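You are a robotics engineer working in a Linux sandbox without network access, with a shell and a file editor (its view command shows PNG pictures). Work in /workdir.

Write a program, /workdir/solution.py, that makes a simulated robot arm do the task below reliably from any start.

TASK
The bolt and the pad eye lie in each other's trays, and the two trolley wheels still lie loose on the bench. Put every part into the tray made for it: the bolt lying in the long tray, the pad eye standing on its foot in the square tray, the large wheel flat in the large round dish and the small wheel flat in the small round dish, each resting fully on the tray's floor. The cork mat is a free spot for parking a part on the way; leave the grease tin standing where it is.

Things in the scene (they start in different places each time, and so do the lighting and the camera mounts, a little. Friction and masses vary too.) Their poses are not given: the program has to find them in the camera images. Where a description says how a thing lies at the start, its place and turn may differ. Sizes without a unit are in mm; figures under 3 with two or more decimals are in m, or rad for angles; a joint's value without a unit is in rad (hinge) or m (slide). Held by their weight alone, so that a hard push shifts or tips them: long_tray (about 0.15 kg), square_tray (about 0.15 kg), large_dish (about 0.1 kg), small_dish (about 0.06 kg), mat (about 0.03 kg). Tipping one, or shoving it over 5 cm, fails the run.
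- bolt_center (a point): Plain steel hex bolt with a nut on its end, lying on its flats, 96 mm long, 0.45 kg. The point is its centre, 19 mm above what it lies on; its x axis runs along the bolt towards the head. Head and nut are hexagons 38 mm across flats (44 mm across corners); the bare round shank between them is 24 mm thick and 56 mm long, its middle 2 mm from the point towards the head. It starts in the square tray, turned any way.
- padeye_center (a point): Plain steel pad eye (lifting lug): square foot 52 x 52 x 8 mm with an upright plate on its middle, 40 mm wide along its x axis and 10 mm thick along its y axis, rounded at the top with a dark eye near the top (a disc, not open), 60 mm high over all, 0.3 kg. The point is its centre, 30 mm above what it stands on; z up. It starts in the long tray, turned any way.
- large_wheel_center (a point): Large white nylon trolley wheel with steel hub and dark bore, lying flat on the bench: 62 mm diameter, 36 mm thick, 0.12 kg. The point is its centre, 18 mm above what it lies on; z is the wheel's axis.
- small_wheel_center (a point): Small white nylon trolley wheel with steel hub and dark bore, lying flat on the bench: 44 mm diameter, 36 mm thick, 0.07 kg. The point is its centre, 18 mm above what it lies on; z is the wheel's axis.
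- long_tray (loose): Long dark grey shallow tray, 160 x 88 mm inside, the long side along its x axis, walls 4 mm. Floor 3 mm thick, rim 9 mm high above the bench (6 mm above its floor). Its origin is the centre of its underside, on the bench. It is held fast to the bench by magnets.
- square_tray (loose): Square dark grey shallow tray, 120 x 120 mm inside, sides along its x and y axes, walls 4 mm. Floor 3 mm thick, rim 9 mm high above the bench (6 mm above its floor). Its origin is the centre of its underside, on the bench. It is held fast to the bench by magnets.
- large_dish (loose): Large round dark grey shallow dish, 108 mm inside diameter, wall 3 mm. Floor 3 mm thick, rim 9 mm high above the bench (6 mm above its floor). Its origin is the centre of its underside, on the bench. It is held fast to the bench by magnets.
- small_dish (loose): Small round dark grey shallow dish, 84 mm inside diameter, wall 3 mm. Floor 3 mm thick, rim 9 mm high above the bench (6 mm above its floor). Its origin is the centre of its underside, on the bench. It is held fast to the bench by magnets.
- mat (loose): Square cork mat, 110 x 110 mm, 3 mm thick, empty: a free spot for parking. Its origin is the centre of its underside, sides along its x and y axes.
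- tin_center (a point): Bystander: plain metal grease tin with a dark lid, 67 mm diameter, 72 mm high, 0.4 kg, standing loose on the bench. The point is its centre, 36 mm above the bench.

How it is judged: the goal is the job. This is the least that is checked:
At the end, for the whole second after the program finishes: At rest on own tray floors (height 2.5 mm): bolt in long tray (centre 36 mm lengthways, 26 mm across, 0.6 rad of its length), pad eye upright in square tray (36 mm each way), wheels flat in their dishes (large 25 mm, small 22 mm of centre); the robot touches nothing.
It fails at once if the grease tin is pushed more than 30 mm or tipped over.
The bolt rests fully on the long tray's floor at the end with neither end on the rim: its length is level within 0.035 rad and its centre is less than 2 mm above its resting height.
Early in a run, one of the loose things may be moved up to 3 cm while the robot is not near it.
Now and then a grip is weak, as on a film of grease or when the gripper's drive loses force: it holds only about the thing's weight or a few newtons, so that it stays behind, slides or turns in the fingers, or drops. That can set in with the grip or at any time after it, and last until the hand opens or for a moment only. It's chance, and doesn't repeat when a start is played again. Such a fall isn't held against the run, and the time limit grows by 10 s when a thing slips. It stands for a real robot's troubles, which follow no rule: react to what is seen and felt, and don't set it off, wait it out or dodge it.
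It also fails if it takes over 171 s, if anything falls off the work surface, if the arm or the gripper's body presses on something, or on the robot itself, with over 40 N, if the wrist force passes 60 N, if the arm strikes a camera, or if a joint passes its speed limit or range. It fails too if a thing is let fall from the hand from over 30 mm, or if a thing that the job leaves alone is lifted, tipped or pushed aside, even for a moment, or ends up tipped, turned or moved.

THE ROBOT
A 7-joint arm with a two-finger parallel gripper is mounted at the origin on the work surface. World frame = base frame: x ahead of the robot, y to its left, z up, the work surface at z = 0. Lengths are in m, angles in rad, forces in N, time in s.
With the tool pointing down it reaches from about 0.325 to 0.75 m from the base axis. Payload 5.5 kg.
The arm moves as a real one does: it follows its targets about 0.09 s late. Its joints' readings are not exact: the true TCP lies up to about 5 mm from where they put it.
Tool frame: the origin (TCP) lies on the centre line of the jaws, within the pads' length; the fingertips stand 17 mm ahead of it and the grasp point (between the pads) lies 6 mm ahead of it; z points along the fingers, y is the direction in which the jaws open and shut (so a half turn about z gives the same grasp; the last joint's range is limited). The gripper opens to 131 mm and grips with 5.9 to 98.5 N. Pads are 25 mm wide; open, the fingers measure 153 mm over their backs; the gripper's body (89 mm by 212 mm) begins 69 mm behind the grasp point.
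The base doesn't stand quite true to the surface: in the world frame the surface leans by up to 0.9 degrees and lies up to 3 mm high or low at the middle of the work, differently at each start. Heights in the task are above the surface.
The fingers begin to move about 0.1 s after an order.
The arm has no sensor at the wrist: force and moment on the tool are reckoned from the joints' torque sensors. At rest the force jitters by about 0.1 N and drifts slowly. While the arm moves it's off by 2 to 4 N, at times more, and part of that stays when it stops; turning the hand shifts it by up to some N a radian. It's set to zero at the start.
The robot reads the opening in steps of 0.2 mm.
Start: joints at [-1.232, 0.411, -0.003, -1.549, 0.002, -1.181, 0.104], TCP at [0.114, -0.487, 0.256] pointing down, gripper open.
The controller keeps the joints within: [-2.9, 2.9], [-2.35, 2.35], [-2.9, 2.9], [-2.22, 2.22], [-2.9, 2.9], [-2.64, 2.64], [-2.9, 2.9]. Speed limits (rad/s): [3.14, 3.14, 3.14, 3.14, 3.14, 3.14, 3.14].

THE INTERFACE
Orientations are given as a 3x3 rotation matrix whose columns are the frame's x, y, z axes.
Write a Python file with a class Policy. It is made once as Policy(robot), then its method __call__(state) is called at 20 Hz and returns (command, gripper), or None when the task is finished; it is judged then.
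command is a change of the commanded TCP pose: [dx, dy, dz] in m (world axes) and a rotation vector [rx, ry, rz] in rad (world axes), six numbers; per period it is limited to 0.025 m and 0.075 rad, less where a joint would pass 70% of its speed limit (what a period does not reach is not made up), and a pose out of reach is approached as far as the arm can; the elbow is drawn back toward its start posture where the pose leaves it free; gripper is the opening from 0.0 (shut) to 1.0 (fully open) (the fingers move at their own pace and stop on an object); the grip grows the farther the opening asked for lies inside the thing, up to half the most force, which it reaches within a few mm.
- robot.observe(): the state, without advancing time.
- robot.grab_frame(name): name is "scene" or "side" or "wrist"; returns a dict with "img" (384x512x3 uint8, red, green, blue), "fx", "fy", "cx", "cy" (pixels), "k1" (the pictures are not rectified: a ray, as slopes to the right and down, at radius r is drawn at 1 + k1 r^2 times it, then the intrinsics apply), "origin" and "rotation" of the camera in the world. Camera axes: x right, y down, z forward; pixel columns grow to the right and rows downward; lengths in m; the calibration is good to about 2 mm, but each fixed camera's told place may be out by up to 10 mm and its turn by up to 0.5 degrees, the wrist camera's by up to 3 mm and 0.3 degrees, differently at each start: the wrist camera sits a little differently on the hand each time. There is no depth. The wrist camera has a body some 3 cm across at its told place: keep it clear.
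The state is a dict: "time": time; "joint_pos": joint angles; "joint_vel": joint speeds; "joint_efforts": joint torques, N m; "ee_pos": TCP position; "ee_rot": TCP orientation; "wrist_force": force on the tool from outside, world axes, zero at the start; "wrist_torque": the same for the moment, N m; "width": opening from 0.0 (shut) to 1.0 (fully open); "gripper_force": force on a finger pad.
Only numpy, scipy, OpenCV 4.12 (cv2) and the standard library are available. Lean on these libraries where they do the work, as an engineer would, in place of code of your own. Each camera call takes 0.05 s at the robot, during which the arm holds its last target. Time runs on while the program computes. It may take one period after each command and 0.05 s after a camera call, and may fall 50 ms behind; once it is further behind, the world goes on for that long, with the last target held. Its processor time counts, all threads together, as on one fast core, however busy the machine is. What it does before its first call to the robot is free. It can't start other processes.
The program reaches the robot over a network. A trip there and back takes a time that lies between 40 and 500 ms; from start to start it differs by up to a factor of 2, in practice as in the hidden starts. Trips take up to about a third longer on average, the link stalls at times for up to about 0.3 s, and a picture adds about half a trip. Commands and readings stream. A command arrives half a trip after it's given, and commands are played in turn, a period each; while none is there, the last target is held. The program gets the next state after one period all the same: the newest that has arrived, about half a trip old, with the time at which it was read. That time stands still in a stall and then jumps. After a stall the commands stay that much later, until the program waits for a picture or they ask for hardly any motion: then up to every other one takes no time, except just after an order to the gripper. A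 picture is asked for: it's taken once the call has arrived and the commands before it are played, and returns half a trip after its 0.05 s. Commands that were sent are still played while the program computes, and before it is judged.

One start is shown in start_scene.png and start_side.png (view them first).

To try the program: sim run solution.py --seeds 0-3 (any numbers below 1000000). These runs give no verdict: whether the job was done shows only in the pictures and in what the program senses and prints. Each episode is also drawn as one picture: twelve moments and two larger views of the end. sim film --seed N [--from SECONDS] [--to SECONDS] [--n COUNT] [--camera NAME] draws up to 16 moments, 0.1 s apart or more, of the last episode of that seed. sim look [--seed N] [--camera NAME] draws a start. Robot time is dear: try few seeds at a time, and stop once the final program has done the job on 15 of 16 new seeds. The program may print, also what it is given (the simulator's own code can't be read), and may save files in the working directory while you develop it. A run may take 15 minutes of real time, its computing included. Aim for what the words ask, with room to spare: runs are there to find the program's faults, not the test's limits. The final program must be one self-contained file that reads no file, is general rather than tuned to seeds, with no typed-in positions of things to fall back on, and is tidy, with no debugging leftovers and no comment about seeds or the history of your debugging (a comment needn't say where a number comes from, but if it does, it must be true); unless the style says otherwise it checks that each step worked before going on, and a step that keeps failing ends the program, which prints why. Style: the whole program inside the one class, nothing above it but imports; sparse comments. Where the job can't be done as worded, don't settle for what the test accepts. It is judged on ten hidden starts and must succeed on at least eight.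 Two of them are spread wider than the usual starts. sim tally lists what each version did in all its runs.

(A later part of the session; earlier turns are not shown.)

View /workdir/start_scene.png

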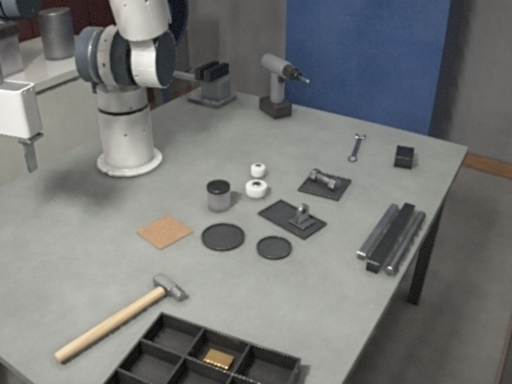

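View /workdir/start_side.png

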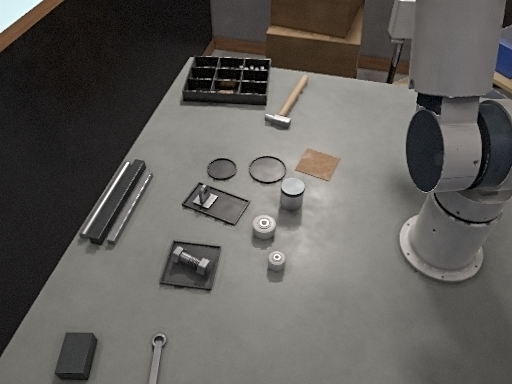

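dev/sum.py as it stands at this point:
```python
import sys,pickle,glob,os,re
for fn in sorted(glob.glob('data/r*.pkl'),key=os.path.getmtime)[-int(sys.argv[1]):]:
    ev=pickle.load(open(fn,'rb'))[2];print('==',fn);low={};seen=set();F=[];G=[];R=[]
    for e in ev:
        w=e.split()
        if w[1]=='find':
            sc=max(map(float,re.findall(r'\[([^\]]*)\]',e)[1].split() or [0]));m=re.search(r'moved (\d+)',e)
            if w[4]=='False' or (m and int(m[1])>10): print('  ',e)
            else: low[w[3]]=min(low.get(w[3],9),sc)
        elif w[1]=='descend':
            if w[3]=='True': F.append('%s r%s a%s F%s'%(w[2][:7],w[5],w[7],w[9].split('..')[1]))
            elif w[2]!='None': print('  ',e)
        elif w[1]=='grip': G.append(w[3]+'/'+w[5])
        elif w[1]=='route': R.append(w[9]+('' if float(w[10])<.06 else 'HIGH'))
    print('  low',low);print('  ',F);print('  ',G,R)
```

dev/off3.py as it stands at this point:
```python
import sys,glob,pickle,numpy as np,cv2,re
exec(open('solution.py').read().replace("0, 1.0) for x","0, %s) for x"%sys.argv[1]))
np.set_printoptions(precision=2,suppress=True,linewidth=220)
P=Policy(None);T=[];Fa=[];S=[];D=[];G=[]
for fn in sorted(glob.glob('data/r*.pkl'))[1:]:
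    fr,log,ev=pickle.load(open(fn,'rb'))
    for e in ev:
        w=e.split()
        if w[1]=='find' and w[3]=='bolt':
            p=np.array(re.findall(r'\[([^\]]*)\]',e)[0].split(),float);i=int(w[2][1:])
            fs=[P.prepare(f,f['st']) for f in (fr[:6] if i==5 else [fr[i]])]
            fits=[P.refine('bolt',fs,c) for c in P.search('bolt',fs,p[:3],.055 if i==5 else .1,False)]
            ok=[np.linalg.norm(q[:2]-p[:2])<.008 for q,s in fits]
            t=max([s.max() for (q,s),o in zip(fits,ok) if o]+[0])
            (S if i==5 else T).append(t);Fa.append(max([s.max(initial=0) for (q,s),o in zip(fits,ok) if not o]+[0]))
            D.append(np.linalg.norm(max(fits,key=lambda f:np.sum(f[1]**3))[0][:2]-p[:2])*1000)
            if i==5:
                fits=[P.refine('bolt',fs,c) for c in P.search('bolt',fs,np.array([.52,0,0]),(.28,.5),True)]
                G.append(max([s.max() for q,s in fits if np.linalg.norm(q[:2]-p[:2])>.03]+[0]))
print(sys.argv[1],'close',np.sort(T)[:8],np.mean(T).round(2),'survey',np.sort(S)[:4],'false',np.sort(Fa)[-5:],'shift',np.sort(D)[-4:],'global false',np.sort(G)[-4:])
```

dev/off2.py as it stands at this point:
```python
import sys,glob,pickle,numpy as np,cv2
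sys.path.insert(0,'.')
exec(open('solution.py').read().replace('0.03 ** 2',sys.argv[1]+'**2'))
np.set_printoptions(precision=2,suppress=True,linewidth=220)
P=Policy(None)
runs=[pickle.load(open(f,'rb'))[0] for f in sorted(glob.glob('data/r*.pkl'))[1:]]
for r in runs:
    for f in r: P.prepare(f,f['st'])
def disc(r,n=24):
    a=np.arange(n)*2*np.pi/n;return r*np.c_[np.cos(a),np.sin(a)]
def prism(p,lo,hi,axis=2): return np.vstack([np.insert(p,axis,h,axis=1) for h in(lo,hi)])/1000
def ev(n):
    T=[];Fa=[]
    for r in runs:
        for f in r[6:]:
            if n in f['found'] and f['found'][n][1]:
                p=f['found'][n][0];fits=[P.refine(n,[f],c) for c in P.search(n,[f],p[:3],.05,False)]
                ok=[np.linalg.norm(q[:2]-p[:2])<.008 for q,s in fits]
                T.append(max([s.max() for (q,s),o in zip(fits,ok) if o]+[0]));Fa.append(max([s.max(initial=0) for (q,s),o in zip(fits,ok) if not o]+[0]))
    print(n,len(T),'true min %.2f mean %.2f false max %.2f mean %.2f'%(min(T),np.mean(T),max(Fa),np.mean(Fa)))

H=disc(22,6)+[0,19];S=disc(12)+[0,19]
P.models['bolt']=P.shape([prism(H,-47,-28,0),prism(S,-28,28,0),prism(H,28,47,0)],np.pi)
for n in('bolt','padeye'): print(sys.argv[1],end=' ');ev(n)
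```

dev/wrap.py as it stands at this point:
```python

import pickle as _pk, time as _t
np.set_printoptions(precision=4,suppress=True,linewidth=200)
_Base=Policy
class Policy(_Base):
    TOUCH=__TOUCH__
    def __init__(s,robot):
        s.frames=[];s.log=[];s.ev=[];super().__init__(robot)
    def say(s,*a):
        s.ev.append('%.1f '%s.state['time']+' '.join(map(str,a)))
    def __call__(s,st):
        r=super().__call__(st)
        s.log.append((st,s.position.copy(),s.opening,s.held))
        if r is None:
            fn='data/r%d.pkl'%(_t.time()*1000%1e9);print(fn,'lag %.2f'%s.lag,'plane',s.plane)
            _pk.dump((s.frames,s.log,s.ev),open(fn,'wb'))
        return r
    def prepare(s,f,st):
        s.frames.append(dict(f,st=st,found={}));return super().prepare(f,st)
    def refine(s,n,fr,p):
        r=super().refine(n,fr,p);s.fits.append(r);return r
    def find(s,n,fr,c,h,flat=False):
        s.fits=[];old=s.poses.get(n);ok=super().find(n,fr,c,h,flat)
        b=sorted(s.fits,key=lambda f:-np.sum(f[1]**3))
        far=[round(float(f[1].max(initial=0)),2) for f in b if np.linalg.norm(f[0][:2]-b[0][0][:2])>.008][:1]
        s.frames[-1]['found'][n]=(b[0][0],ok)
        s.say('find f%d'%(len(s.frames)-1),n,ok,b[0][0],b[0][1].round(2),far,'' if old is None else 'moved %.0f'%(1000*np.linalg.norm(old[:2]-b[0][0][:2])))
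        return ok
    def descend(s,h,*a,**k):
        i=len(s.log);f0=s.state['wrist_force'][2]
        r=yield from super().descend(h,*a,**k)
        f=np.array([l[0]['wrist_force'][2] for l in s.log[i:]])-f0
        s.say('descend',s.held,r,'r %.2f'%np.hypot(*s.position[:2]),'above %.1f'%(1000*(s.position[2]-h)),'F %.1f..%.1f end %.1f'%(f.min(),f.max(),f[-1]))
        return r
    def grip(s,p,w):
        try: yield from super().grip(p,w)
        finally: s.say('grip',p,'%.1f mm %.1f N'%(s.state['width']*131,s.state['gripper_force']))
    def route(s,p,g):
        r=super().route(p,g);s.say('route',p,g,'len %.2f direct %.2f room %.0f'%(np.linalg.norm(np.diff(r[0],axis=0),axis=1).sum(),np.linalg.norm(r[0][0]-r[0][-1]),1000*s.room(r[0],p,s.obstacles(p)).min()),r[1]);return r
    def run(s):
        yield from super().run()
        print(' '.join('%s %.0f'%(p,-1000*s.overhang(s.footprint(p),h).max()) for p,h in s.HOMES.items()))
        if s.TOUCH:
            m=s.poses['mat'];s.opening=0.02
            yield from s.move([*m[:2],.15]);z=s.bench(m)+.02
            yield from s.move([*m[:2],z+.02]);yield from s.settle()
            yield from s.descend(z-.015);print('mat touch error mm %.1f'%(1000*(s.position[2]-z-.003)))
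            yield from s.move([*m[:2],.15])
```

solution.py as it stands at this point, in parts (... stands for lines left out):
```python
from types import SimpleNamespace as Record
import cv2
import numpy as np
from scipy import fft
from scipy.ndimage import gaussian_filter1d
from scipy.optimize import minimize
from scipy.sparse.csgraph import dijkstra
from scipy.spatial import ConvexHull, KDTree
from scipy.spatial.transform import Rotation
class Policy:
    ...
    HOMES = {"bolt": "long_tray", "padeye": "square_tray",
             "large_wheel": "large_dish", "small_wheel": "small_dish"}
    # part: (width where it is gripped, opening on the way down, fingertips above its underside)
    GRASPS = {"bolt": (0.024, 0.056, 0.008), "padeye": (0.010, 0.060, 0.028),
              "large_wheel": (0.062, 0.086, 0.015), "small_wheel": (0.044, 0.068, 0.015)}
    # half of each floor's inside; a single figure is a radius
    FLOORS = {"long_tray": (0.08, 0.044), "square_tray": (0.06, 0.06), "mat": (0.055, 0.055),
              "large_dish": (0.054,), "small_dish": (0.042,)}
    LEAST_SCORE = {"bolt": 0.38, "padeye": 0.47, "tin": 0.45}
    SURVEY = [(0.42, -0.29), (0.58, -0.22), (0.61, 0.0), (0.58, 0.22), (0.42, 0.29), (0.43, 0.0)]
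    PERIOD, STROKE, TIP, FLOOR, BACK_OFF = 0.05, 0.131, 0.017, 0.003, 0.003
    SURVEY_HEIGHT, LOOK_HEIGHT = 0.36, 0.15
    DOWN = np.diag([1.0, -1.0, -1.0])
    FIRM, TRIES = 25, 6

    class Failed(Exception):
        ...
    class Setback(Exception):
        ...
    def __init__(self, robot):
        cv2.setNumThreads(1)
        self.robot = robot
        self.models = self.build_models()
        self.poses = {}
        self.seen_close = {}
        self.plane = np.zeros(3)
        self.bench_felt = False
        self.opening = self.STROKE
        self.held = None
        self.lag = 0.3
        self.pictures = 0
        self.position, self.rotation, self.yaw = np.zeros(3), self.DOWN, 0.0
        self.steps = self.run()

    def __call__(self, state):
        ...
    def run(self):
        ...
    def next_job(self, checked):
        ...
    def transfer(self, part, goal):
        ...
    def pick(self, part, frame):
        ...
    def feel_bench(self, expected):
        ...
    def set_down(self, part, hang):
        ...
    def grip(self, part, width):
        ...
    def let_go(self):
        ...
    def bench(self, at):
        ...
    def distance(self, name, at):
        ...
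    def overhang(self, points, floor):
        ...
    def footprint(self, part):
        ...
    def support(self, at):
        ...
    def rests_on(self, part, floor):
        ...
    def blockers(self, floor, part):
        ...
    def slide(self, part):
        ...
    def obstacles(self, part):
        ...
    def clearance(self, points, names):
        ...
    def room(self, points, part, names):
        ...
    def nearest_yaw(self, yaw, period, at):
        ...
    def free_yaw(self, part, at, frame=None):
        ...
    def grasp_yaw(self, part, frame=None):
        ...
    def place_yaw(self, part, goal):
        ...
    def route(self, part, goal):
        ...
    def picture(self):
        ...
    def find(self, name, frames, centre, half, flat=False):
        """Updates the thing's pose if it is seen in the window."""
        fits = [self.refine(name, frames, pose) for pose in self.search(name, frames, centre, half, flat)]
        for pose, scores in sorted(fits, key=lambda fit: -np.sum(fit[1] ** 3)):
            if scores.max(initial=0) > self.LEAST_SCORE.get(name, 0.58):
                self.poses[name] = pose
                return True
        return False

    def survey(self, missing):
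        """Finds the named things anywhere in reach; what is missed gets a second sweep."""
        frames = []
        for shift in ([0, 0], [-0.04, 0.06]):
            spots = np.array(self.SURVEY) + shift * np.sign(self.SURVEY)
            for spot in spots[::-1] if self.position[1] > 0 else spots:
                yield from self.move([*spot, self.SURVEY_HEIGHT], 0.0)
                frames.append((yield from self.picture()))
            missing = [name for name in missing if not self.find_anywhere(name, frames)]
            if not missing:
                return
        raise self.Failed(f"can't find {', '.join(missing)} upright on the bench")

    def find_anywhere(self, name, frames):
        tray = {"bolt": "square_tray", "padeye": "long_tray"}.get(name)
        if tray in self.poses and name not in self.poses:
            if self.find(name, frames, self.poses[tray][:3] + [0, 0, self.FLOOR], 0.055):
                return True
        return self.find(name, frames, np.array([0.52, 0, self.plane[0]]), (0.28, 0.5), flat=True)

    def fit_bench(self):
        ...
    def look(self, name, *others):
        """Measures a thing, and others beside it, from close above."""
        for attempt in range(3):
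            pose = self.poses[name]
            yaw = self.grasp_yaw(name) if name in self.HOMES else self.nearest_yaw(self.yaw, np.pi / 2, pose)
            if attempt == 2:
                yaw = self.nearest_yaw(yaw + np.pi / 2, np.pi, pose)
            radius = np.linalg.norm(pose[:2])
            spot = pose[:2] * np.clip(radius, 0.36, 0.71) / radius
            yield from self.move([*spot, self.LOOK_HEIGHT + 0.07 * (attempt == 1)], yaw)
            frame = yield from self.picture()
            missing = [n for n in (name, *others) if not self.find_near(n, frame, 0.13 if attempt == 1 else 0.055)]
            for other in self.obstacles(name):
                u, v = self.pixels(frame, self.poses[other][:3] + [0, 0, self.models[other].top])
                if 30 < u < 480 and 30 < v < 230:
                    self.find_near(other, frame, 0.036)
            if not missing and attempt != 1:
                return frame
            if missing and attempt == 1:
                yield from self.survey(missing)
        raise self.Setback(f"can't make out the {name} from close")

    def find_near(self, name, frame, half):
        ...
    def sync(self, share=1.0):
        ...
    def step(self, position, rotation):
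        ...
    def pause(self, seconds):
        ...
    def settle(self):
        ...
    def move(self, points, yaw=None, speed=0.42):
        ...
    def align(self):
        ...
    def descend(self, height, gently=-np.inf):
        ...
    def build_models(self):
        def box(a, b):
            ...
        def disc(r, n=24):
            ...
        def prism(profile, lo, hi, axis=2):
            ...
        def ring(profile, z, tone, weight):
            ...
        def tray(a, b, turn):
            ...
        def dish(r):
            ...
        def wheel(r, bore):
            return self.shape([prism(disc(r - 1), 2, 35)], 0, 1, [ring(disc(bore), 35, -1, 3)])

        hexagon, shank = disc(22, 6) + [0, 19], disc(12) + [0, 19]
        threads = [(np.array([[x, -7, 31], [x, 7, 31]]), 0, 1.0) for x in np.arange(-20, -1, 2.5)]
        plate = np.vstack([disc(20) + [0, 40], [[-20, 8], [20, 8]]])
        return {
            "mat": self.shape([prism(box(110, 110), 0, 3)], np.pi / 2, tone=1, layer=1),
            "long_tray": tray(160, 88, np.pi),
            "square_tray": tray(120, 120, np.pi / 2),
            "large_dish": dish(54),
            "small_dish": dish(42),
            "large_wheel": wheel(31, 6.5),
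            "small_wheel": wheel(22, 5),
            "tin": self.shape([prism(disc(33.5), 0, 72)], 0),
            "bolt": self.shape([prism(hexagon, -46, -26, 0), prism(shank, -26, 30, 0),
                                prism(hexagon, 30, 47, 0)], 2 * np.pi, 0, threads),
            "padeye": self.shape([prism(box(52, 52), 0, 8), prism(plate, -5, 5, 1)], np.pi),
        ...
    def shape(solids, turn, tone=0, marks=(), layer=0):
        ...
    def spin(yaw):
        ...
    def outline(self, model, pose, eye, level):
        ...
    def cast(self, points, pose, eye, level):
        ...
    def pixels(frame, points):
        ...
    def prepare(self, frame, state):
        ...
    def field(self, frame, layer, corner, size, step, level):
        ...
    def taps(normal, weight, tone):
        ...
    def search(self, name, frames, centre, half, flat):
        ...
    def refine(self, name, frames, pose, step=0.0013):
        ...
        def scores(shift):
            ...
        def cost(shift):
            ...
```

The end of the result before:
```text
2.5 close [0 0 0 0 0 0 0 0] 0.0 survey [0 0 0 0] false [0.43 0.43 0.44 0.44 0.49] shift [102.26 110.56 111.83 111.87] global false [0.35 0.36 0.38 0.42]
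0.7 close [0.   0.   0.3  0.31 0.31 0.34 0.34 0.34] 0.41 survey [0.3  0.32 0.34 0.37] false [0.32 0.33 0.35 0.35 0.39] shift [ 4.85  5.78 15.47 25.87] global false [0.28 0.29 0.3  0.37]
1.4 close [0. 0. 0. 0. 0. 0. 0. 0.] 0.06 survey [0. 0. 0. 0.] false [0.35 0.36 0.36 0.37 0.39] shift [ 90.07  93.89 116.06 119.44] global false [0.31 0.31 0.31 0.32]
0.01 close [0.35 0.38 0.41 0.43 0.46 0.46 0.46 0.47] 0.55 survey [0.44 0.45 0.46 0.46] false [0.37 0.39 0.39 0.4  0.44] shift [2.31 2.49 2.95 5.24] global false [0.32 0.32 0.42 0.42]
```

```bash
cd /workdir; python3 - <<'E'
exec(open('dev/ed.py').read())
between("        threads =","        plate =",'''        sheen = [(np.array([[-24, y, 31], [24, y, 31]]), 0, 1.0) for y in (-7, -3, 3, 7)]
''')
between('''            "bolt": self.shape(''','''            "padeye": self''','''            "bolt": self.shape([prism(hexagon, -47, -28, 0), prism(shank, -28, 28, 0),
                                prism(hexagon, 28, 47, 0)], np.pi, 0, sheen),
''')
save()
E
sed -i 's/"0, 1.0) for x","0, %s) for x"/"0, 1.0) for y","0, %s) for y"/' dev/off3.py; export OMP_NUM_THREADS=1; for e in 0.01 0.4 0.8 1.5; do python3 dev/off3.py $e & done; wait
python3 - <<'E'
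import pickle,numpy as np,cv2
from solution import Policy
P=Policy(None);rows=[]
for fn,i in(('data/r214758401.pkl',26),('data/r214758401.pkl',28),('data/r214766818.pkl',25),('data/r214471128.pkl',23),('data/r214471128.pkl',24)):
    f=pickle.load(open(fn,'rb'))[0][i];P.prepare(f,f['st']);p=f['found']['bolt'][0]
    c=p[:2] if i!=25 else np.array([.5397,-.0654])
    e=P.field(f,0,c-.065,(101,101),.0013,.025)
    h=np.dstack([(np.arctan2(e[...,3],e[...,2])/np.pi*90+90),np.full((101,101),255),np.hypot(e[...,2],e[...,3])*255]).astype(np.uint8)
    rows.append(cv2.resize(cv2.cvtColor(h,cv2.COLOR_HSV2BGR),None,fx=3,fy=3,interpolation=0))
cv2.imwrite('v.png',np.hstack(rows))
E
```

View /workdir/v.png

```text
0.4 close [0.31 0.35 0.38 0.42 0.43 0.44 0.44 0.45] 0.53 survey [0.48 0.49 0.53 0.54] false [0.39 0.4  0.4  0.41 0.48] shift [1.81 2.33 4.31 5.24] global false [0.26 0.28 0.37 0.39]
0.8 close [0.32 0.37 0.37 0.42 0.42 0.43 0.43 0.44] 0.53 survey [0.52 0.52 0.54 0.55] false [0.4  0.41 0.41 0.42 0.45] shift [3.35 3.42 4.48 5.45] global false [0.28 0.28 0.3  0.37]
0.01 close [0.33 0.34 0.39 0.41 0.42 0.43 0.46 0.46] 0.54 survey [0.47 0.47 0.5  0.5 ] false [0.36 0.36 0.37 0.38 0.41] shift [1.56 2.46 4.57 5.24] global false [0.29 0.4  0.42 0.42]
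1.5 close [0.32 0.33 0.39 0.4  0.4  0.41 0.43 0.46] 0.53 survey [0.55 0.55 0.56 0.56] false [0.45 0.45 0.49 0.49 0.49] shift [  4.34   4.45   5.32 105.  ] global false [0.37 0.38 0.38 0.39]
```

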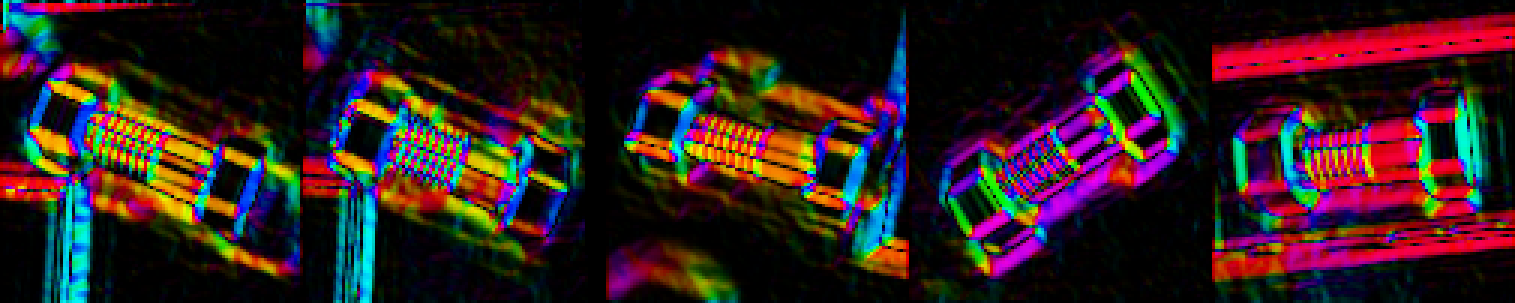

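```bash
cd /workdir; python3 - <<'E'
s=open('dev/off3.py').read()
s=s.replace(s.split('\n')[1],"exec(open('solution.py').read())")
s=s.replace("T=[];Fa",'''
def disc(r,n=24):
    a=np.arange(n)*2*np.pi/n;return r*np.c_[np.cos(a),np.sin(a)]
def prism(p,lo,hi,axis=2): return np.vstack([np.insert(p,axis,h,axis=1) for h in(lo,hi)])/1000
H=disc(22,6)+[0,19];C=disc(12)+[0,19];a,b=eval(sys.argv[1])
m=[(np.array([[x0,-11,38.1],[x1,-11,38.1],[x1,11,38.1],[x0,11,38.1],[x0,-11,38.1]]),0,a) for x0,x1 in((-46,-26),(30,47))]
m+=[(np.array([[5,y,31],[26,y,31]]),0,b) for y in(-7,-3,3,7)]
P.models['bolt']=P.shape([prism(H,-46,-26,0),prism(C,-26,30,0),prism(H,30,47,0)],2*np.pi,0,m)
T=[];Fa''').replace("P=Policy(None);","P=Policy(None)")
open('dev/off4.py','w').write(s)
E
export OMP_NUM_THREADS=1; for e in 2,0.01 0.01,1.5 2,1.5 5,3; do python3 dev/off4.py $e & done; wait
```

```text
5,3 close [0.45 0.53 0.53 0.56 0.58 0.59 0.6  0.6 ] 0.7 survey [0.53 0.61 0.62 0.66] false [0.46 0.47 0.52 0.52 0.54] shift [2.89 4.55 5.27 5.35] global false [0.38 0.38 0.4  0.4 ]
2,1.5 close [0.42 0.49 0.52 0.53 0.55 0.55 0.55 0.55] 0.65 survey [0.51 0.58 0.58 0.61] false [0.42 0.42 0.44 0.45 0.5 ] shift [2.71 4.53 5.16 5.37] global false [0.3  0.3  0.3  0.37]
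2,0.01 close [0.44 0.48 0.5  0.54 0.54 0.56 0.56 0.56] 0.65 survey [0.55 0.56 0.6  0.61] false [0.43 0.43 0.44 0.44 0.47] shift [4.57 4.86 5.25 5.58] global false [0.36 0.37 0.37 0.39]
0.01,1.5 close [0.26 0.42 0.45 0.45 0.46 0.46 0.47 0.47] 0.56 survey [0.51 0.52 0.53 0.53] false [0.41 0.41 0.42 0.43 0.46] shift [ 4.08  4.8   5.5  13.48] global false [0.29 0.29 0.3  0.33]
```

```bash
cd /workdir; python3 - <<'E'
exec(open('dev/ed.py').read())
between("        sheen =","        plate =",'''        facets = [ring(box(20, 22) - [36, 0], 38, 0, 2), ring(box(17, 22) + [38.5, 0], 38, 0, 2)]
        sheen = [(np.array([[5, y, 31], [26, y, 31]]), 0, 1.5) for y in (-7, -3, 3, 7)]
''')
between('''            "bolt": self.shape(''','''            "padeye": self''','''            "bolt": self.shape([prism(hexagon, -46, -26, 0), prism(shank, -26, 30, 0),
                                prism(hexagon, 30, 47, 0)], 2 * np.pi, 0, facets + sheen),
''')
rep('"bolt": 0.38','"bolt": 0.43')
rep('''            if scores.max(initial=0) > self.LEAST_SCORE.get(name, 0.58):
''','''            in_reach = name not in self.HOMES or np.linalg.norm(pose[:2]) < 0.79
            if in_reach and scores.max(initial=0) > self.LEAST_SCORE.get(name, 0.58):
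''')
rep("np.array([0.52, 0, self.plane[0]]), (0.28, 0.5), flat=True)","np.array([0.52, 0, self.plane[0]]), (0.28, self.extent[1] + 0.03), flat=True)")
rep("        self.bench_felt = False\n","        self.extent = np.array([0.8, 0.5])\n        self.bench_felt = False\n")
rep("            if attempt == 2:\n","            if attempt:\n")
rep("upright on the bench","upright and in reach")
save()
E
sed -i "s/\['found'\]\[n\]=(b\[0\]\[0\],ok)/['found'][n]=(b[0][0].copy(),ok)/" dev/wrap.py
for m in drop; do (cat solution.py; sed "s/__TOUCH__/False/" dev/wrap.py; echo "MODE='$m'"; cat dev/inj.py) > dev/inj_$m.py; done
sim run dev/inj_drop.py --seeds 103;  python3 dev/sum.py 1; cat solution.py; awk 'length>120' solution.py
```

```text
seed 103: ran (143.8 s, 4.32 s of it while the program computed)
  peaks (forces smoothed over 0.04 s; joint_speed as a share of its limit): {'wrist_N': 29.41, 'joint_speed': 0.63}
  printed:
    30.8 s, large_wheel: it slipped from the fingers
    58.6 s, small_wheel: it slipped from the fingers
    86.8 s, padeye: it slipped from the fingers
    104.2 s, bolt: it slipped from the fingers
    142.3 s: every part was seen in its tray
    bolt 20 padeye 25 large_wheel 22 small_wheel 20
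    data/r215055435.pkl lag 0.25 plane [-0.0007  0.0022  0.0009]
seed 103 drawn, picture: /workdir/pics/film_28_103.png
1 run
== data/r215055435.pkl
   33.2 find f9 large_wheel True [ 0.4465  0.0796 -0.0012  0.    ] [0.94] [0.36] moved 29
   88.9 find f20 padeye False [ 0.4265 -0.2833 -0.0015  1.975 ] [0.46] [0.33] moved 12
   107.0 find f25 bolt True [ 0.5423 -0.1481 -0.0013  6.0146] [0.58] [0.25] moved 55
  low {'mat': 0.74, 'long_tray': 0.77, 'square_tray': 0.72, 'large_dish': 0.73, 'small_dish': 0.74, 'large_wheel': 0.85, 'small_wheel': 0.84, 'tin': 0.62, 'bolt': 0.58, 'padeye': 0.52}
   ['None r0.44 a19.5 F28.6', 'large_w r0.71 a16.2 F29.9', 'small_w r0.73 a13.3 F16.6', 'padeye r0.57 a5.1 F6.0', 'bolt r0.62 a10.7 F24.3']
   ['61.4/49.2', '61.4/49.3', '43.2/49.2', '43.2/49.2', '9.8/49.2', '23.2/49.2', '9.8/48.6', '23.2/49.2'] ['37', '38', '28', '28', '45', '45', '45', '45', '201', '202', '43', '43', '43', '43', '90', '87']
from types import SimpleNamespace as Record

import cv2
import numpy as np
from scipy import fft
from scipy.ndimage import gaussian_filter1d
from scipy.optimize import minimize
from scipy.sparse.csgraph import dijkstra
from scipy.spatial import ConvexHull, KDTree
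from scipy.spatial.transform import Rotation


class Policy:
    """Puts each part in its tray: look, pick, carry low, set down by feel, look again.

    A thing's pose is (x, y, z of its underside, yaw). Steps are generators that yield commands.
    """

    HOMES = {"bolt": "long_tray", "padeye": "square_tray",
             "large_wheel": "large_dish", "small_wheel": "small_dish"}
    # part: (width where it is gripped, opening on the way down, fingertips above its underside)
    GRASPS = {"bolt": (0.024, 0.056, 0.008), "padeye": (0.010, 0.060, 0.028),
              "large_wheel": (0.062, 0.086, 0.015), "small_wheel": (0.044, 0.068, 0.015)}
    # half of each floor's inside; a single figure is a radius
    FLOORS = {"long_tray": (0.08, 0.044), "square_tray": (0.06, 0.06), "mat": (0.055, 0.055),
              "large_dish": (0.054,), "small_dish": (0.042,)}
    LEAST_SCORE = {"bolt": 0.43, "padeye": 0.47, "tin": 0.45}
    SURVEY = [(0.42, -0.29), (0.58, -0.22), (0.61, 0.0), (0.58, 0.22), (0.42, 0.29), (0.43, 0.0)]
    PERIOD, STROKE, TIP, FLOOR, BACK_OFF = 0.05, 0.131, 0.017, 0.003, 0.003
    SURVEY_HEIGHT, LOOK_HEIGHT = 0.36, 0.15
    DOWN = np.diag([1.0, -1.0, -1.0])
    FIRM, TRIES = 25, 6

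    class Failed(Exception):
        """The job can't go on."""

    class Setback(Exception):
        """A step did not work and may be tried again."""

    def __init__(self, robot):
        cv2.setNumThreads(1)
        self.robot = robot
        self.models = self.build_models()
        self.poses = {}
        self.seen_close = {}
        self.plane = np.zeros(3)
        self.extent = np.array([0.8, 0.5])
        self.bench_felt = False
        self.opening = self.STROKE
        self.held = None
        self.lag = 0.3
        self.pictures = 0
        self.position, self.rotation, self.yaw = np.zeros(3), self.DOWN, 0.0
        self.steps = self.run()

    def __call__(self, state):
        self.state = state
        try:
            return next(self.steps, None)
        except self.Failed as reason:
            print(f"Giving up: {reason}")
            return None

    # ---- the job

    def run(self):
        self.sync()
        yield from self.survey(self.models)
        self.fit_bench()
        checked, failures, astray = set(), dict.fromkeys(self.HOMES, 0), None
        while len(checked) < len(self.HOMES):
            try:
                if astray:
                    yield from self.look(astray)
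                    checked = {p for p in checked if self.distance(p, self.poses[astray]) > 0.12}
                    astray = None
                part, goal = self.next_job(checked)
                if not self.rests_on(part, goal):
                    yield from self.transfer(part, goal)
                yield from self.look(part, goal)
                if not self.rests_on(part, goal):
                    raise self.Setback(f"it does not lie clear on the {goal}")
                checked = {p for p in checked | {part} if self.rests_on(p, self.HOMES[p])}
            except self.Setback as reason:
                print(f"{self.state['time']:.1f} s, {part}: {reason}")
                failures[part] += 1
                yield from self.let_go()
                if failures[part] >= self.TRIES:
                    raise self.Failed(f"{part} failed {self.TRIES} times, last because {reason}")
                astray = part
        print(f"{self.state['time']:.1f} s: every part was seen in its tray")

    def next_job(self, checked):
        todo = sorted((p for p in self.HOMES if p not in checked),
                      key=lambda p: self.distance(self.HOMES[p], self.position))
        for part in todo:
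            if not self.blockers(self.HOMES[part], part):
                return part, self.HOMES[part]
        for part in ("padeye", *todo):
            in_way = any(part in self.blockers(self.HOMES[p], p) for p in todo)
            if in_way and not self.blockers("mat", part):
                return part, "mat"
        raise self.Failed("no tray is free, and nor is the mat")

    def transfer(self, part, goal):
        if self.state["time"] - self.seen_close.get(goal, -np.inf) > 15:
            yield from self.look(goal)
        path, _ = self.route(part, goal)
        for name in self.obstacles(part):
            if name not in self.seen_close and self.room(path, part, [name]).min() < 0.04:
                yield from self.look(name)
        frame = yield from self.look(part)
        if self.blockers(goal, part):
            raise self.Setback(f"the {goal} is not free")
        path, height = self.route(part, goal)
        hang = yield from self.pick(part, frame)

        start, end = path[0], path[-1]
        yield from self.move([*start, self.bench(start) + height + hang], speed=0.15)
        yield from self.settle()
        if self.state["gripper_force"] < self.FIRM:
            yield from self.set_down(part, hang)
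            raise self.Setback("the grip went weak")
        yield from self.move(np.c_[path, [self.bench(p) + height + hang for p in path]],
                             self.place_yaw(part, goal), speed=0.15 if part == "small_wheel" else 0.2)
        yield from self.set_down(part, hang)
        yield from self.let_go()

    def pick(self, part, frame):
        """Grips the part; returns how far its underside hangs below the TCP."""
        width, self.opening, tips = self.GRASPS[part]
        pose = self.poses[part]
        base, yaw = self.support(pose), self.grasp_yaw(part, frame)
        if abs(yaw - self.yaw) > 0.3 or self.distance(part, self.position) > 0.015:
            yield from self.move([*pose[:2], self.position[2]], yaw)
        spare = 0.004 if self.bench_felt else 0.012
        yield from self.move([*pose[:2], base + self.models[part].top + self.TIP + spare], yaw, speed=0.25)
        if not (yield from self.align()):
            raise self.Setback("the hand can't get there")
        if not self.bench_felt and part != "padeye":
            base = yield from self.feel_bench(base)
            yield from self.move([*pose[:2], base + tips + self.TIP], speed=0.1)
            yield from self.settle()
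        elif (yield from self.descend(base + tips + self.TIP)) and self.position[2] > base + tips + self.TIP + 0.01:
            raise self.Setback("a finger met something on the way down")
        yield from self.grip(part, width)
        return self.position[2] - base

    def feel_bench(self, expected):
        """The pictures give the bench's height only roughly: the fingertips correct it."""
        felt = yield from self.descend(expected + self.TIP - 0.012, gently=expected + self.TIP + 0.012)
        error = self.position[2] - self.BACK_OFF - self.TIP - expected
        if not felt or error > 0.016:
            raise self.Setback("the bench was not felt where it was seen")
        self.plane[0] += error
        self.bench_felt = True
        return expected + error

    def set_down(self, part, hang):
        rest = self.support(self.position) + hang
        yield from self.move([*self.position[:2], min(self.position[2], rest + self.slide(part) + 0.005)], speed=0.15)
        yield from self.align()
        self.poses[part] = np.r_[self.position[:2], rest - hang, self.yaw]
        yield from self.descend(rest - 0.008, gently=rest + 0.006)

    def grip(self, part, width):
        self.opening = max(width - 0.008, 0)
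        yield from self.pause(self.lag + 0.1)
        widths = []
        while len(widths) < 4 or (np.ptp(widths[-4:]) > 0.0005 and len(widths) < 50):
            yield from self.pause(self.PERIOD / 2)
            widths.append(self.state["width"] * self.STROKE)
        if abs(widths[-1] - width) > 0.004:
            raise self.Setback(f"the fingers shut to {widths[-1] * 1000:.0f} mm")
        if self.state["gripper_force"] < self.FIRM:
            raise self.Setback("the grip is weak")
        self.held = part

    def let_go(self):
        self.held = None
        width = self.state["width"] * self.STROKE
        if self.opening < width - 0.002:
            self.opening = width + 0.012
            yield from self.pause(self.lag + 0.2)
        for _ in range(6):
            if self.state["gripper_force"] < 2:
                break
            self.opening -= 0.001
            yield from self.move(self.position + [0, 0, 0.002])
            yield from self.pause(self.lag)
        else:
            raise self.Failed("the fingers do not come free")
        if self.position[2] < self.LOOK_HEIGHT - 0.01:
            yield from self.move([*self.position[:2], self.LOOK_HEIGHT], speed=0.3)
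        self.opening = self.STROKE

    # ---- layout

    def bench(self, at):
        return self.plane @ [1, at[0] - 0.52, at[1]]

    def distance(self, name, at):
        return np.linalg.norm(self.poses[name][:2] - at[:2])

    def overhang(self, points, floor):
        """How far each point lies beyond the edge of a floor; negative inside."""
        pose, half = self.poses[floor], self.FLOORS[floor]
        local = (points[..., :2] - pose[:2]) @ self.spin(pose[3])[:2, :2]
        return np.linalg.norm(local, axis=-1) - half[0] if len(half) == 1 else (np.abs(local) - half).max(-1)

    def footprint(self, part):
        return self.models[part].corners @ self.spin(self.poses[part][3]).T + self.poses[part][:3]

    def support(self, at):
        raised = any(self.overhang(at, floor) < 0 for floor in self.FLOORS)
        return self.bench(at) + self.FLOOR * raised

    def rests_on(self, part, floor):
        return self.overhang(self.footprint(part), floor).max() < -0.007

    def blockers(self, floor, part):
        return [p for p in self.HOMES if p != part and self.overhang(self.footprint(p), floor).min() < -0.005]

    def slide(self, part):
        """How far the part can sink in the fingers before it falls."""
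        return self.models[part].top - self.GRASPS[part][2]

    def obstacles(self, part):
        return [n for n in ("tin", *self.HOMES) if n != part]

    def clearance(self, points, names):
        return np.min([np.linalg.norm(points - self.poses[n][:2], axis=-1) - self.models[n].radius
                       for n in names], axis=0)

    def room(self, points, part, names):
        """The gap to the named things when the part, with the fingers on it, is at each point."""
        return self.clearance(points, names) - max(self.models[part].radius, self.GRASPS[part][0] / 2 + 0.014)

    def nearest_yaw(self, yaw, period, at):
        """The equivalent yaw that takes the least turning and suits the last joint."""
        options = yaw + period * np.arange(-6, 7)
        options = options[np.abs(options - np.arctan2(at[1], at[0])) < 2.0]
        return options[np.argmin(np.abs(options - self.yaw))]

    def free_yaw(self, part, at, frame=None):
        """A yaw that keeps the fingers away from the known things, and from edges seen in frame."""
        yaws = np.arctan2(at[1], at[0]) + np.linspace(-1.9, 1.9, 39)
        reach = self.GRASPS[part][1] / 2 + 0.011
        finger = np.array([[x, s * (reach + y), 0] for x in (-0.012, 0, 0.012)
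                           for y in (-0.006, 0, 0.006) for s in (-1, 1)])
        points = np.array([finger @ self.spin(a).T for a in yaws])[..., :2] + at[:2]
        gap = self.clearance(points, self.obstacles(part)).min(1)
        rims = np.min([np.abs(self.overhang(points, f)) for f in self.FLOORS if self.overhang(at, f) > 0], axis=0)
        cost = 0.1 * np.abs(yaws - self.yaw) + 50 * np.maximum(0.04 - gap, 0) + 30 * np.maximum(0.015 - rims.min(1), 0)
        if frame is not None:
            edges = self.field(frame, 0, at[:2] - 0.08, (81, 81), 0.002, self.bench(at) + 0.02)
            cell = np.rint((points - at[:2] + 0.08) / 0.002).astype(int)
            cost += 1.5 * np.hypot(edges[..., 2], edges[..., 3])[cell[..., 1], cell[..., 0]].mean(1)
        return yaws[cost.argmin()]

    def grasp_yaw(self, part, frame=None):
        pose = self.poses[part]
        return self.nearest_yaw(pose[3], np.pi, pose) if self.models[part].turn else self.free_yaw(part, pose, frame)

    def place_yaw(self, part, goal):
        pose = self.poses[goal]
        return self.nearest_yaw(pose[3], np.pi, pose) if part == "bolt" and goal == "long_tray" \
            else self.free_yaw(part, pose)

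    def route(self, part, goal):
        """Path and height of the carry: low and round the tall things, over them only if need be."""
        ends, others = np.array([self.poses[part][:2], self.poses[goal][:2]]), self.obstacles(part)
        reach = np.linalg.norm(ends[1])
        ends[1] *= 1 - np.clip(reach - 0.74, 0, 0.008) / reach
        far, side = self.extent
        nodes = np.mgrid[0.28:far:0.01, -side:side:0.01].reshape(2, -1).T
        radius = np.linalg.norm(nodes, axis=1)
        nodes = np.vstack([ends, nodes[(radius > 0.345) & (radius < 0.735)]])
        tree = KDTree(nodes)
        graph = tree.sparse_distance_matrix(tree, 0.024, output_type="coo_matrix")
        room = self.room(nodes, part, others)
        toll = 1 + 3 * np.maximum(1 - room / 0.05, 0) ** 2 + 30 * (room < 0.018)
        graph.data *= toll[graph.row] + toll[graph.col]
        before = dijkstra(graph, indices=1, return_predecessors=True)[1]
        chain = [0]
        while before[chain[-1]] >= 0:
            chain.append(before[chain[-1]])
< truncated lines 307-428 >
...D / 2)
            moved = np.linalg.norm(self.state["ee_pos"] - before["ee_pos"])
            if moved < 0.008 * (self.state["time"] - before["time"]) and np.abs(self.state["joint_vel"]).max() < 0.04:
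                break

    def move(self, points, yaw=None, speed=0.42):
        """Goes to a point, or along a list of them, while turning the hand to yaw."""
        path, first = np.vstack([self.position, points]), self.yaw
        yaw = first if yaw is None else yaw
        run = np.r_[0, np.cumsum(np.linalg.norm(np.diff(path, axis=0), axis=1) + 1e-9)]
        cruise = max(run[-1] / speed, abs(yaw - first) / 1.3)
        ramp = min(0.45, 0.1 + max(np.sqrt(run[-1]), 0.5 * np.sqrt(abs(yaw - first))))
        pace = np.convolve(*(np.ones(int(t / self.PERIOD) + 1) for t in (cruise, ramp)))
        tilt = Rotation.from_matrix((self.spin(first) @ self.DOWN).T @ self.rotation).as_rotvec()
        for u in np.cumsum(pace) / pace.sum():
            self.yaw = first + u * (yaw - first)
            rotation = self.spin(self.yaw) @ self.DOWN @ Rotation.from_rotvec((1 - u) * tilt).as_matrix()
            yield from self.step(np.array([np.interp(u * run[-1], run, c) for c in path.T]), rotation)

    def align(self):
        """Makes up any motion that was lost; says whether the hand has arrived."""
        goal, yaw = self.position, self.yaw
        for _ in range(3):
            yield from self.settle()
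            if np.linalg.norm(self.state["ee_pos"] - goal) < 0.004:
                return True
            self.sync()
            yield from self.move(goal, yaw)
        yield from self.settle()
        self.sync()
        return np.linalg.norm(self.position - goal) < 0.007

    def descend(self, height, gently=-np.inf):
        """Goes straight down to height, or until something pushes back; says whether it did.

        The readings are late and the arm is stiff, the more so near its base, so the command
        leads the measured height only by as much as makes a moderate force, and by less
        below the height gently, where contact is expected.
        """
        rest = self.state["wrist_force"][2]
        full_lead = np.clip(0.0115 * np.sum(self.position[:2] ** 2), 0.0018, 0.005)
        last_read = last_moved = self.state["time"]
        while self.state["time"] - last_moved < self.lag or self.position[2] > height + 1e-6:
            now, actual = self.state["time"], self.state["ee_pos"][2]
            if self.state["wrist_force"][2] - rest > 6:
                yield from self.step(np.r_[self.position[:2], actual + self.BACK_OFF], self.rotation)
                yield from self.pause(self.lag + 0.1)
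                return True
            lead = full_lead if actual > gently else max(0.65 * full_lead, 0.0016)
            creep = 0.0001 * (now > last_read)
            drop = min(np.clip(self.position[2] - actual + lead, creep, lead / 4), self.position[2] - height)
            last_read, last_moved = now, now if drop > 1e-6 else last_moved
            yield from self.step(self.position - [0, 0, drop], self.rotation)
        return False

    # ---- shapes

    def build_models(self):
        def box(a, b):
            return np.array([[a, b], [-a, b], [-a, -b], [a, -b]]) / 2

        def disc(r, n=24):
            a = np.arange(n) * 2 * np.pi / n
            return r * np.c_[np.cos(a), np.sin(a)]

        def prism(profile, lo, hi, axis=2):
            return np.vstack([np.insert(profile, axis, h, axis=1) for h in (lo, hi)]) / 1000

        def ring(profile, z, tone, weight):
            return np.insert(np.vstack([profile, profile[:1]]), 2, z, axis=1), tone, weight

        def tray(a, b, turn):
            return self.shape([prism(box(a + 8, b + 8), 0, 9)], turn, -1, [ring(box(a, b), 9, 0, 0.4)])

        def dish(r):
            return self.shape([prism(disc(r + 3), 0, 9)], 0, -1, [ring(disc(r), 9, 0, 0.4)])

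        def wheel(r, bore):
            return self.shape([prism(disc(r - 1), 2, 35)], 0, 1, [ring(disc(bore), 35, -1, 3)])

        hexagon, shank = disc(22, 6) + [0, 19], disc(12) + [0, 19]
        facets = [ring(box(20, 22) - [36, 0], 38, 0, 2), ring(box(17, 22) + [38.5, 0], 38, 0, 2)]
        sheen = [(np.array([[5, y, 31], [26, y, 31]]), 0, 1.5) for y in (-7, -3, 3, 7)]
        plate = np.vstack([disc(20) + [0, 40], [[-20, 8], [20, 8]]])
        return {
            "mat": self.shape([prism(box(110, 110), 0, 3)], np.pi / 2, tone=1, layer=1),
            "long_tray": tray(160, 88, np.pi),
            "square_tray": tray(120, 120, np.pi / 2),
            "large_dish": dish(54),
            "small_dish": dish(42),
            "large_wheel": wheel(31, 6.5),
            "small_wheel": wheel(22, 5),
            "tin": self.shape([prism(disc(33.5), 0, 72)], 0),
            "bolt": self.shape([prism(hexagon, -46, -26, 0), prism(shank, -26, 30, 0),
                                prism(hexagon, 30, 47, 0)], 2 * np.pi, 0, facets + sheen),
            "padeye": self.shape([prism(box(52, 52), 0, 8), prism(plate, -5, 5, 1)], np.pi),
        }

    @staticmethod
    def shape(solids, turn, tone=0, marks=(), layer=0):
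        """Edge samples of a union of convex solids.

        turn: period of its symmetry about z, 0 if round. tone: +1 if brighter than the bench,
        -1 if darker, 0 if either. marks: lines on top of it, as (points in mm, tone, weight).
        """
        corners = np.vstack(solids)
        top = corners[:, 2].max()
        hulls = [ConvexHull(s) for s in solids]
        edges = []
        for hull in hulls:
            normal = hull.equations[:, :3]
            for i, others in enumerate(hull.neighbors):
                for j in others[others > i]:
                    if normal[i] @ normal[j] < 0.999:
                        a, b = hull.points[np.intersect1d(hull.simplices[i], hull.simplices[j])]
                        edges.append((a, b, normal[i], normal[j], normal[i] + normal[j], tone, 0))
        up = np.array([0, 0, 1.0])
        for line, *look in marks:
            for a, b in zip(line[:-1] / 1000, line[1:] / 1000):
                edges.append((a, b, up, up, (a + b) * [1, 1, 0], *look))
        rows = []
        for a, b, *rest in edges:
            n = int(np.ceil(np.linalg.norm(b - a) / 0.005))
            rows += [(a + (b - a) * (k + 0.5) / n, (b - a) / n, *rest) for k in range(n)]
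        point, along, face1, face2, out, tones, marked = map(np.array, zip(*rows))
        return Record(point=point, along=along, face1=face1, face2=face2, out=out, tone=tones,
                      marked=marked, planes=[np.unique(h.equations.round(6), axis=0) for h in hulls],
                      corners=corners, top=top, turn=turn, layer=layer,
                      radius=np.linalg.norm(corners[:, :2], axis=1).max())

    @staticmethod
    def spin(yaw):
        c, s = np.cos(yaw), np.sin(yaw)
        return np.array([[c, -s, 0], [s, c, 0], [0, 0, 1]])

    def outline(self, model, pose, eye, level):
        """The edges seen from eye: model points, their normals on the plane z = level, weights, tones."""
        spin = self.spin(pose[3])
        ray = (eye - pose[:3]) @ spin - model.point
        front1, front2 = (model.face1 * ray).sum(1) > 0, (model.face2 * ray).sum(1) > 0
        rim = front1 != front2
        crease = front1 & front2 & ((model.face1 * model.face2).sum(1) < 0.7)
        keep = np.flatnonzero(rim | crease | (model.marked > 0))
        if len(model.planes) > 1:
            for planes in model.planes:
                gap = model.point[keep] @ planes[:, :3].T + planes[:, 3] + 5e-4
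                rate = ray[keep] @ planes[:, :3].T + 1e-12
                enter = np.where(rate < 0, -gap / rate, 0).max(1)
                leave = np.where(rate > 0, -gap / rate, 1).min(1)
                keep = keep[enter >= leave]
        point = model.point[keep]
        base, along, out = (self.cast(point + d, pose, eye, level)
                            for d in (0, model.along[keep], 1e-3 * model.out[keep]))
        normal = (along - base) * 1j
        normal *= np.where((normal.conj() * (out - base)).real < 0, -1, 1)
        length = np.abs(normal) + 1e-9
        weight = length * np.where(model.marked[keep] > 0, model.marked[keep], 1)
        tone = model.tone[keep] * (~crease[keep] | (model.tone[keep] > 0))
        return point, normal / length, weight / weight.sum(), tone

    def cast(self, points, pose, eye, level):
        """Model points as seen from eye on the plane z = level, as x + iy."""
        ray = points @ self.spin(pose[3]).T + (pose[:3] - eye)
        return complex(*eye[:2]) + (ray[:, 0] + 1j * ray[:, 1]) * (level - eye[2]) / ray[:, 2]

    # ---- vision

    @staticmethod
    def pixels(frame, points):
        p = (points - frame["origin"]) @ frame["rotation"]
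        x, y = p[..., 0] / p[..., 2], p[..., 1] / p[..., 2]
        r2 = x * x + y * y
        gain = 1 + frame["k1"] * np.minimum(r2, 2)
        return frame["fx"] * x * gain + frame["cx"], frame["fy"] * y * gain + frame["cy"]

    def prepare(self, frame, state):
        rgb = cv2.GaussianBlur(frame["img"].astype(np.float32), (0, 0), 0.7) + 12
        frame["layers"] = [np.log(rgb.sum(2)), np.log(rgb[..., 0] / rgb[..., 2])]
        free = np.zeros(rgb.shape[:2], np.uint8)
        free[2:284, 2:-2] = 1  # the gripper's body fills the rows below
        for side in (-1, 1):
            finger = (-0.017, 0.016), (side * 0.061, side * 0.082), (-0.06, 0.019)
            corners = np.array(np.meshgrid(*finger)).reshape(3, -1).T
            u, v = self.pixels(frame, corners @ state["ee_rot"].T + state["ee_pos"])
            cv2.fillConvexPoly(free, cv2.convexHull(np.c_[u, v].astype(np.int32)), 0)
        frame["free"] = free
        return frame

    def field(self, frame, layer, corner, size, step, level):
        """Edge directions on the plane z = level: plain, doubled (so blind to tone), and coverage."""
        x, y = np.meshgrid(*(corner[i] + step * np.arange(size[i], dtype=np.float32) for i in (0, 1)))
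        u, v = (m.astype(np.float32) for m in self.pixels(frame, np.dstack([x, y, np.full_like(x, level)])))
        flat = cv2.remap(frame["layers"][layer], u, v, cv2.INTER_LINEAR, borderMode=cv2.BORDER_REPLICATE)
        free = cv2.remap(frame["free"], u, v, cv2.INTER_NEAREST).astype(np.float32)
        flat = cv2.GaussianBlur(flat, (0, 0), 0.7)
        gx, gy = (cv2.Scharr(flat, -1, *d, scale=0.001 / (32 * step)) for d in ((1, 0), (0, 1)))
        gain = free / np.sqrt(gx * gx + gy * gy + 0.03 ** 2)
        gx, gy = gx * gain, gy * gain
        return np.dstack([gx, gy, gx * gx - gy * gy, 2 * gx * gy, free])

    @staticmethod
    def taps(normal, weight, tone):
        plain, doubled = -tone * weight * normal, (tone == 0) * weight * normal ** 2
        return np.c_[plain.real, plain.imag, doubled.real, doubled.imag, weight].astype(np.float32)

    def search(self, name, frames, centre, half, flat):
        """Best-matching poses in a window, best first. flat matches the top outline only."""
        model = self.models[name]
        level = centre[2] + model.top * (1 if flat or len(model.planes) == 1 else 0.4)
        step = 0.003 if flat else 0.0022
        count = np.ceil(np.broadcast_to(half, 2) / step).astype(int)
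        pad = int((model.radius + (0 if flat else 0.7 * model.top)) / step) + 3
        size = 2 * (count + pad) + 1
        fields = [self.field(f, model.layer, centre[:2] - (count + pad) * step, size, step, level) for f in frames]
        views = [(f, e) for f, e in zip(frames, fields) if e[pad:-pad, pad:-pad, 4].any()]
        dft = [cv2.getOptimalDFTSize(int(n)) for n in size[::-1]]
        spectra = [fft.rfft2(e, dft, axes=(0, 1)) for _, e in views]
        yaws = np.arange(0, model.turn - 0.02, np.pi / 30) if model.turn else [0.0]
        votes = np.zeros((len(yaws), *(2 * count[::-1] + 1)), np.float32)
        for vote, yaw in zip(votes, yaws):
            pose, kernel = np.r_[centre[:3], yaw], None
            for (frame, _), spectrum in zip(views, spectra):
                if kernel is None or not flat:
                    eye = centre[:3] + [0, 0, 100] if flat else frame["origin"]
                    point, *rest = self.outline(model, pose, eye, level)
                    at = (self.cast(point, pose, eye, level) - complex(*centre[:2])) / step
                    kernel = np.zeros((*dft, 5), np.float32)
                    cell = tuple(np.clip(np.rint(c).astype(int) + pad, 0, 2 * pad) for c in (at.imag, at.real))
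                    np.add.at(kernel, cell, self.taps(*rest))
                    kernel = fft.rfft2(kernel, axes=(0, 1)).conj()
                product = spectrum * kernel
                match, seen = (fft.irfft2(p, dft)[:vote.shape[0], :vote.shape[1]]
                               for p in (product[..., :4].sum(2), product[..., 4]))
                score = np.maximum(match / np.maximum(seen, 0.7), 0)
                vote += cv2.dilate(score, np.ones((3, 3))) ** 3 + 0.2 * score ** 3
        best, poses = votes.max(0), []
        for _ in range(4):
            col, row = cv2.minMaxLoc(best)[3]
            xy = centre[:2] + (np.array([col, row]) - count) * step
            poses.append(np.r_[xy, centre[2], yaws[votes[:, row, col].argmax()]])
            cv2.circle(best, (col, row), int(0.015 / step), 0, -1)
        return poses

    def refine(self, name, frames, pose, step=0.0013):
        """Pose (x, y, z of the underside, yaw) that best fits the edges, and its score in each frame."""
        model = self.models[name]
        level = pose[2] + 0.7 * model.top
        pad = int((model.radius + 0.6 * model.top + 0.012) / step)
        corner = pose[:2] - pad * step
        views = []
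        for frame in frames:
            u, v = self.pixels(frame, pose[:3])
            if -30 < u < 540 and -30 < v < 320:
                point, *rest = self.outline(model, pose, frame["origin"], level)
                edges = self.field(frame, model.layer, corner, [2 * pad + 1] * 2, step, level)
                views.append((frame["origin"], point, self.taps(*rest), edges))
        scale = np.array([0.002, 0.002, 0.003, 0.05 if model.turn else 0])

        def scores(shift):
            found = [0.0]
            for eye, point, taps, edges in views:
                at = (self.cast(point, pose + shift * scale, eye, level) - complex(*corner)) / step
                hit = cv2.remap(edges, np.float32([at.real]), np.float32([at.imag]), cv2.INTER_LINEAR)[0]
                sums = (hit * taps).sum(0)
                found.append(max(sums[:4].sum() / max(sums[4], 0.7), 0))
            return np.array(found)

        def cost(shift):
            return (0.002 if len(frames) > 1 else 0.02) * shift[2] ** 2 - np.linalg.norm(scores(shift), 3)

        start = np.vstack([np.zeros(4), np.eye(4)]) - 0.2
        fit = minimize(cost, np.zeros(4), method="Nelder-Mead",
                       options=dict(initial_simplex=start, xatol=0.1, fatol=0.002, maxfev=120))
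        return pose + fit.x * scale, scores(fit.x)[1:]
```

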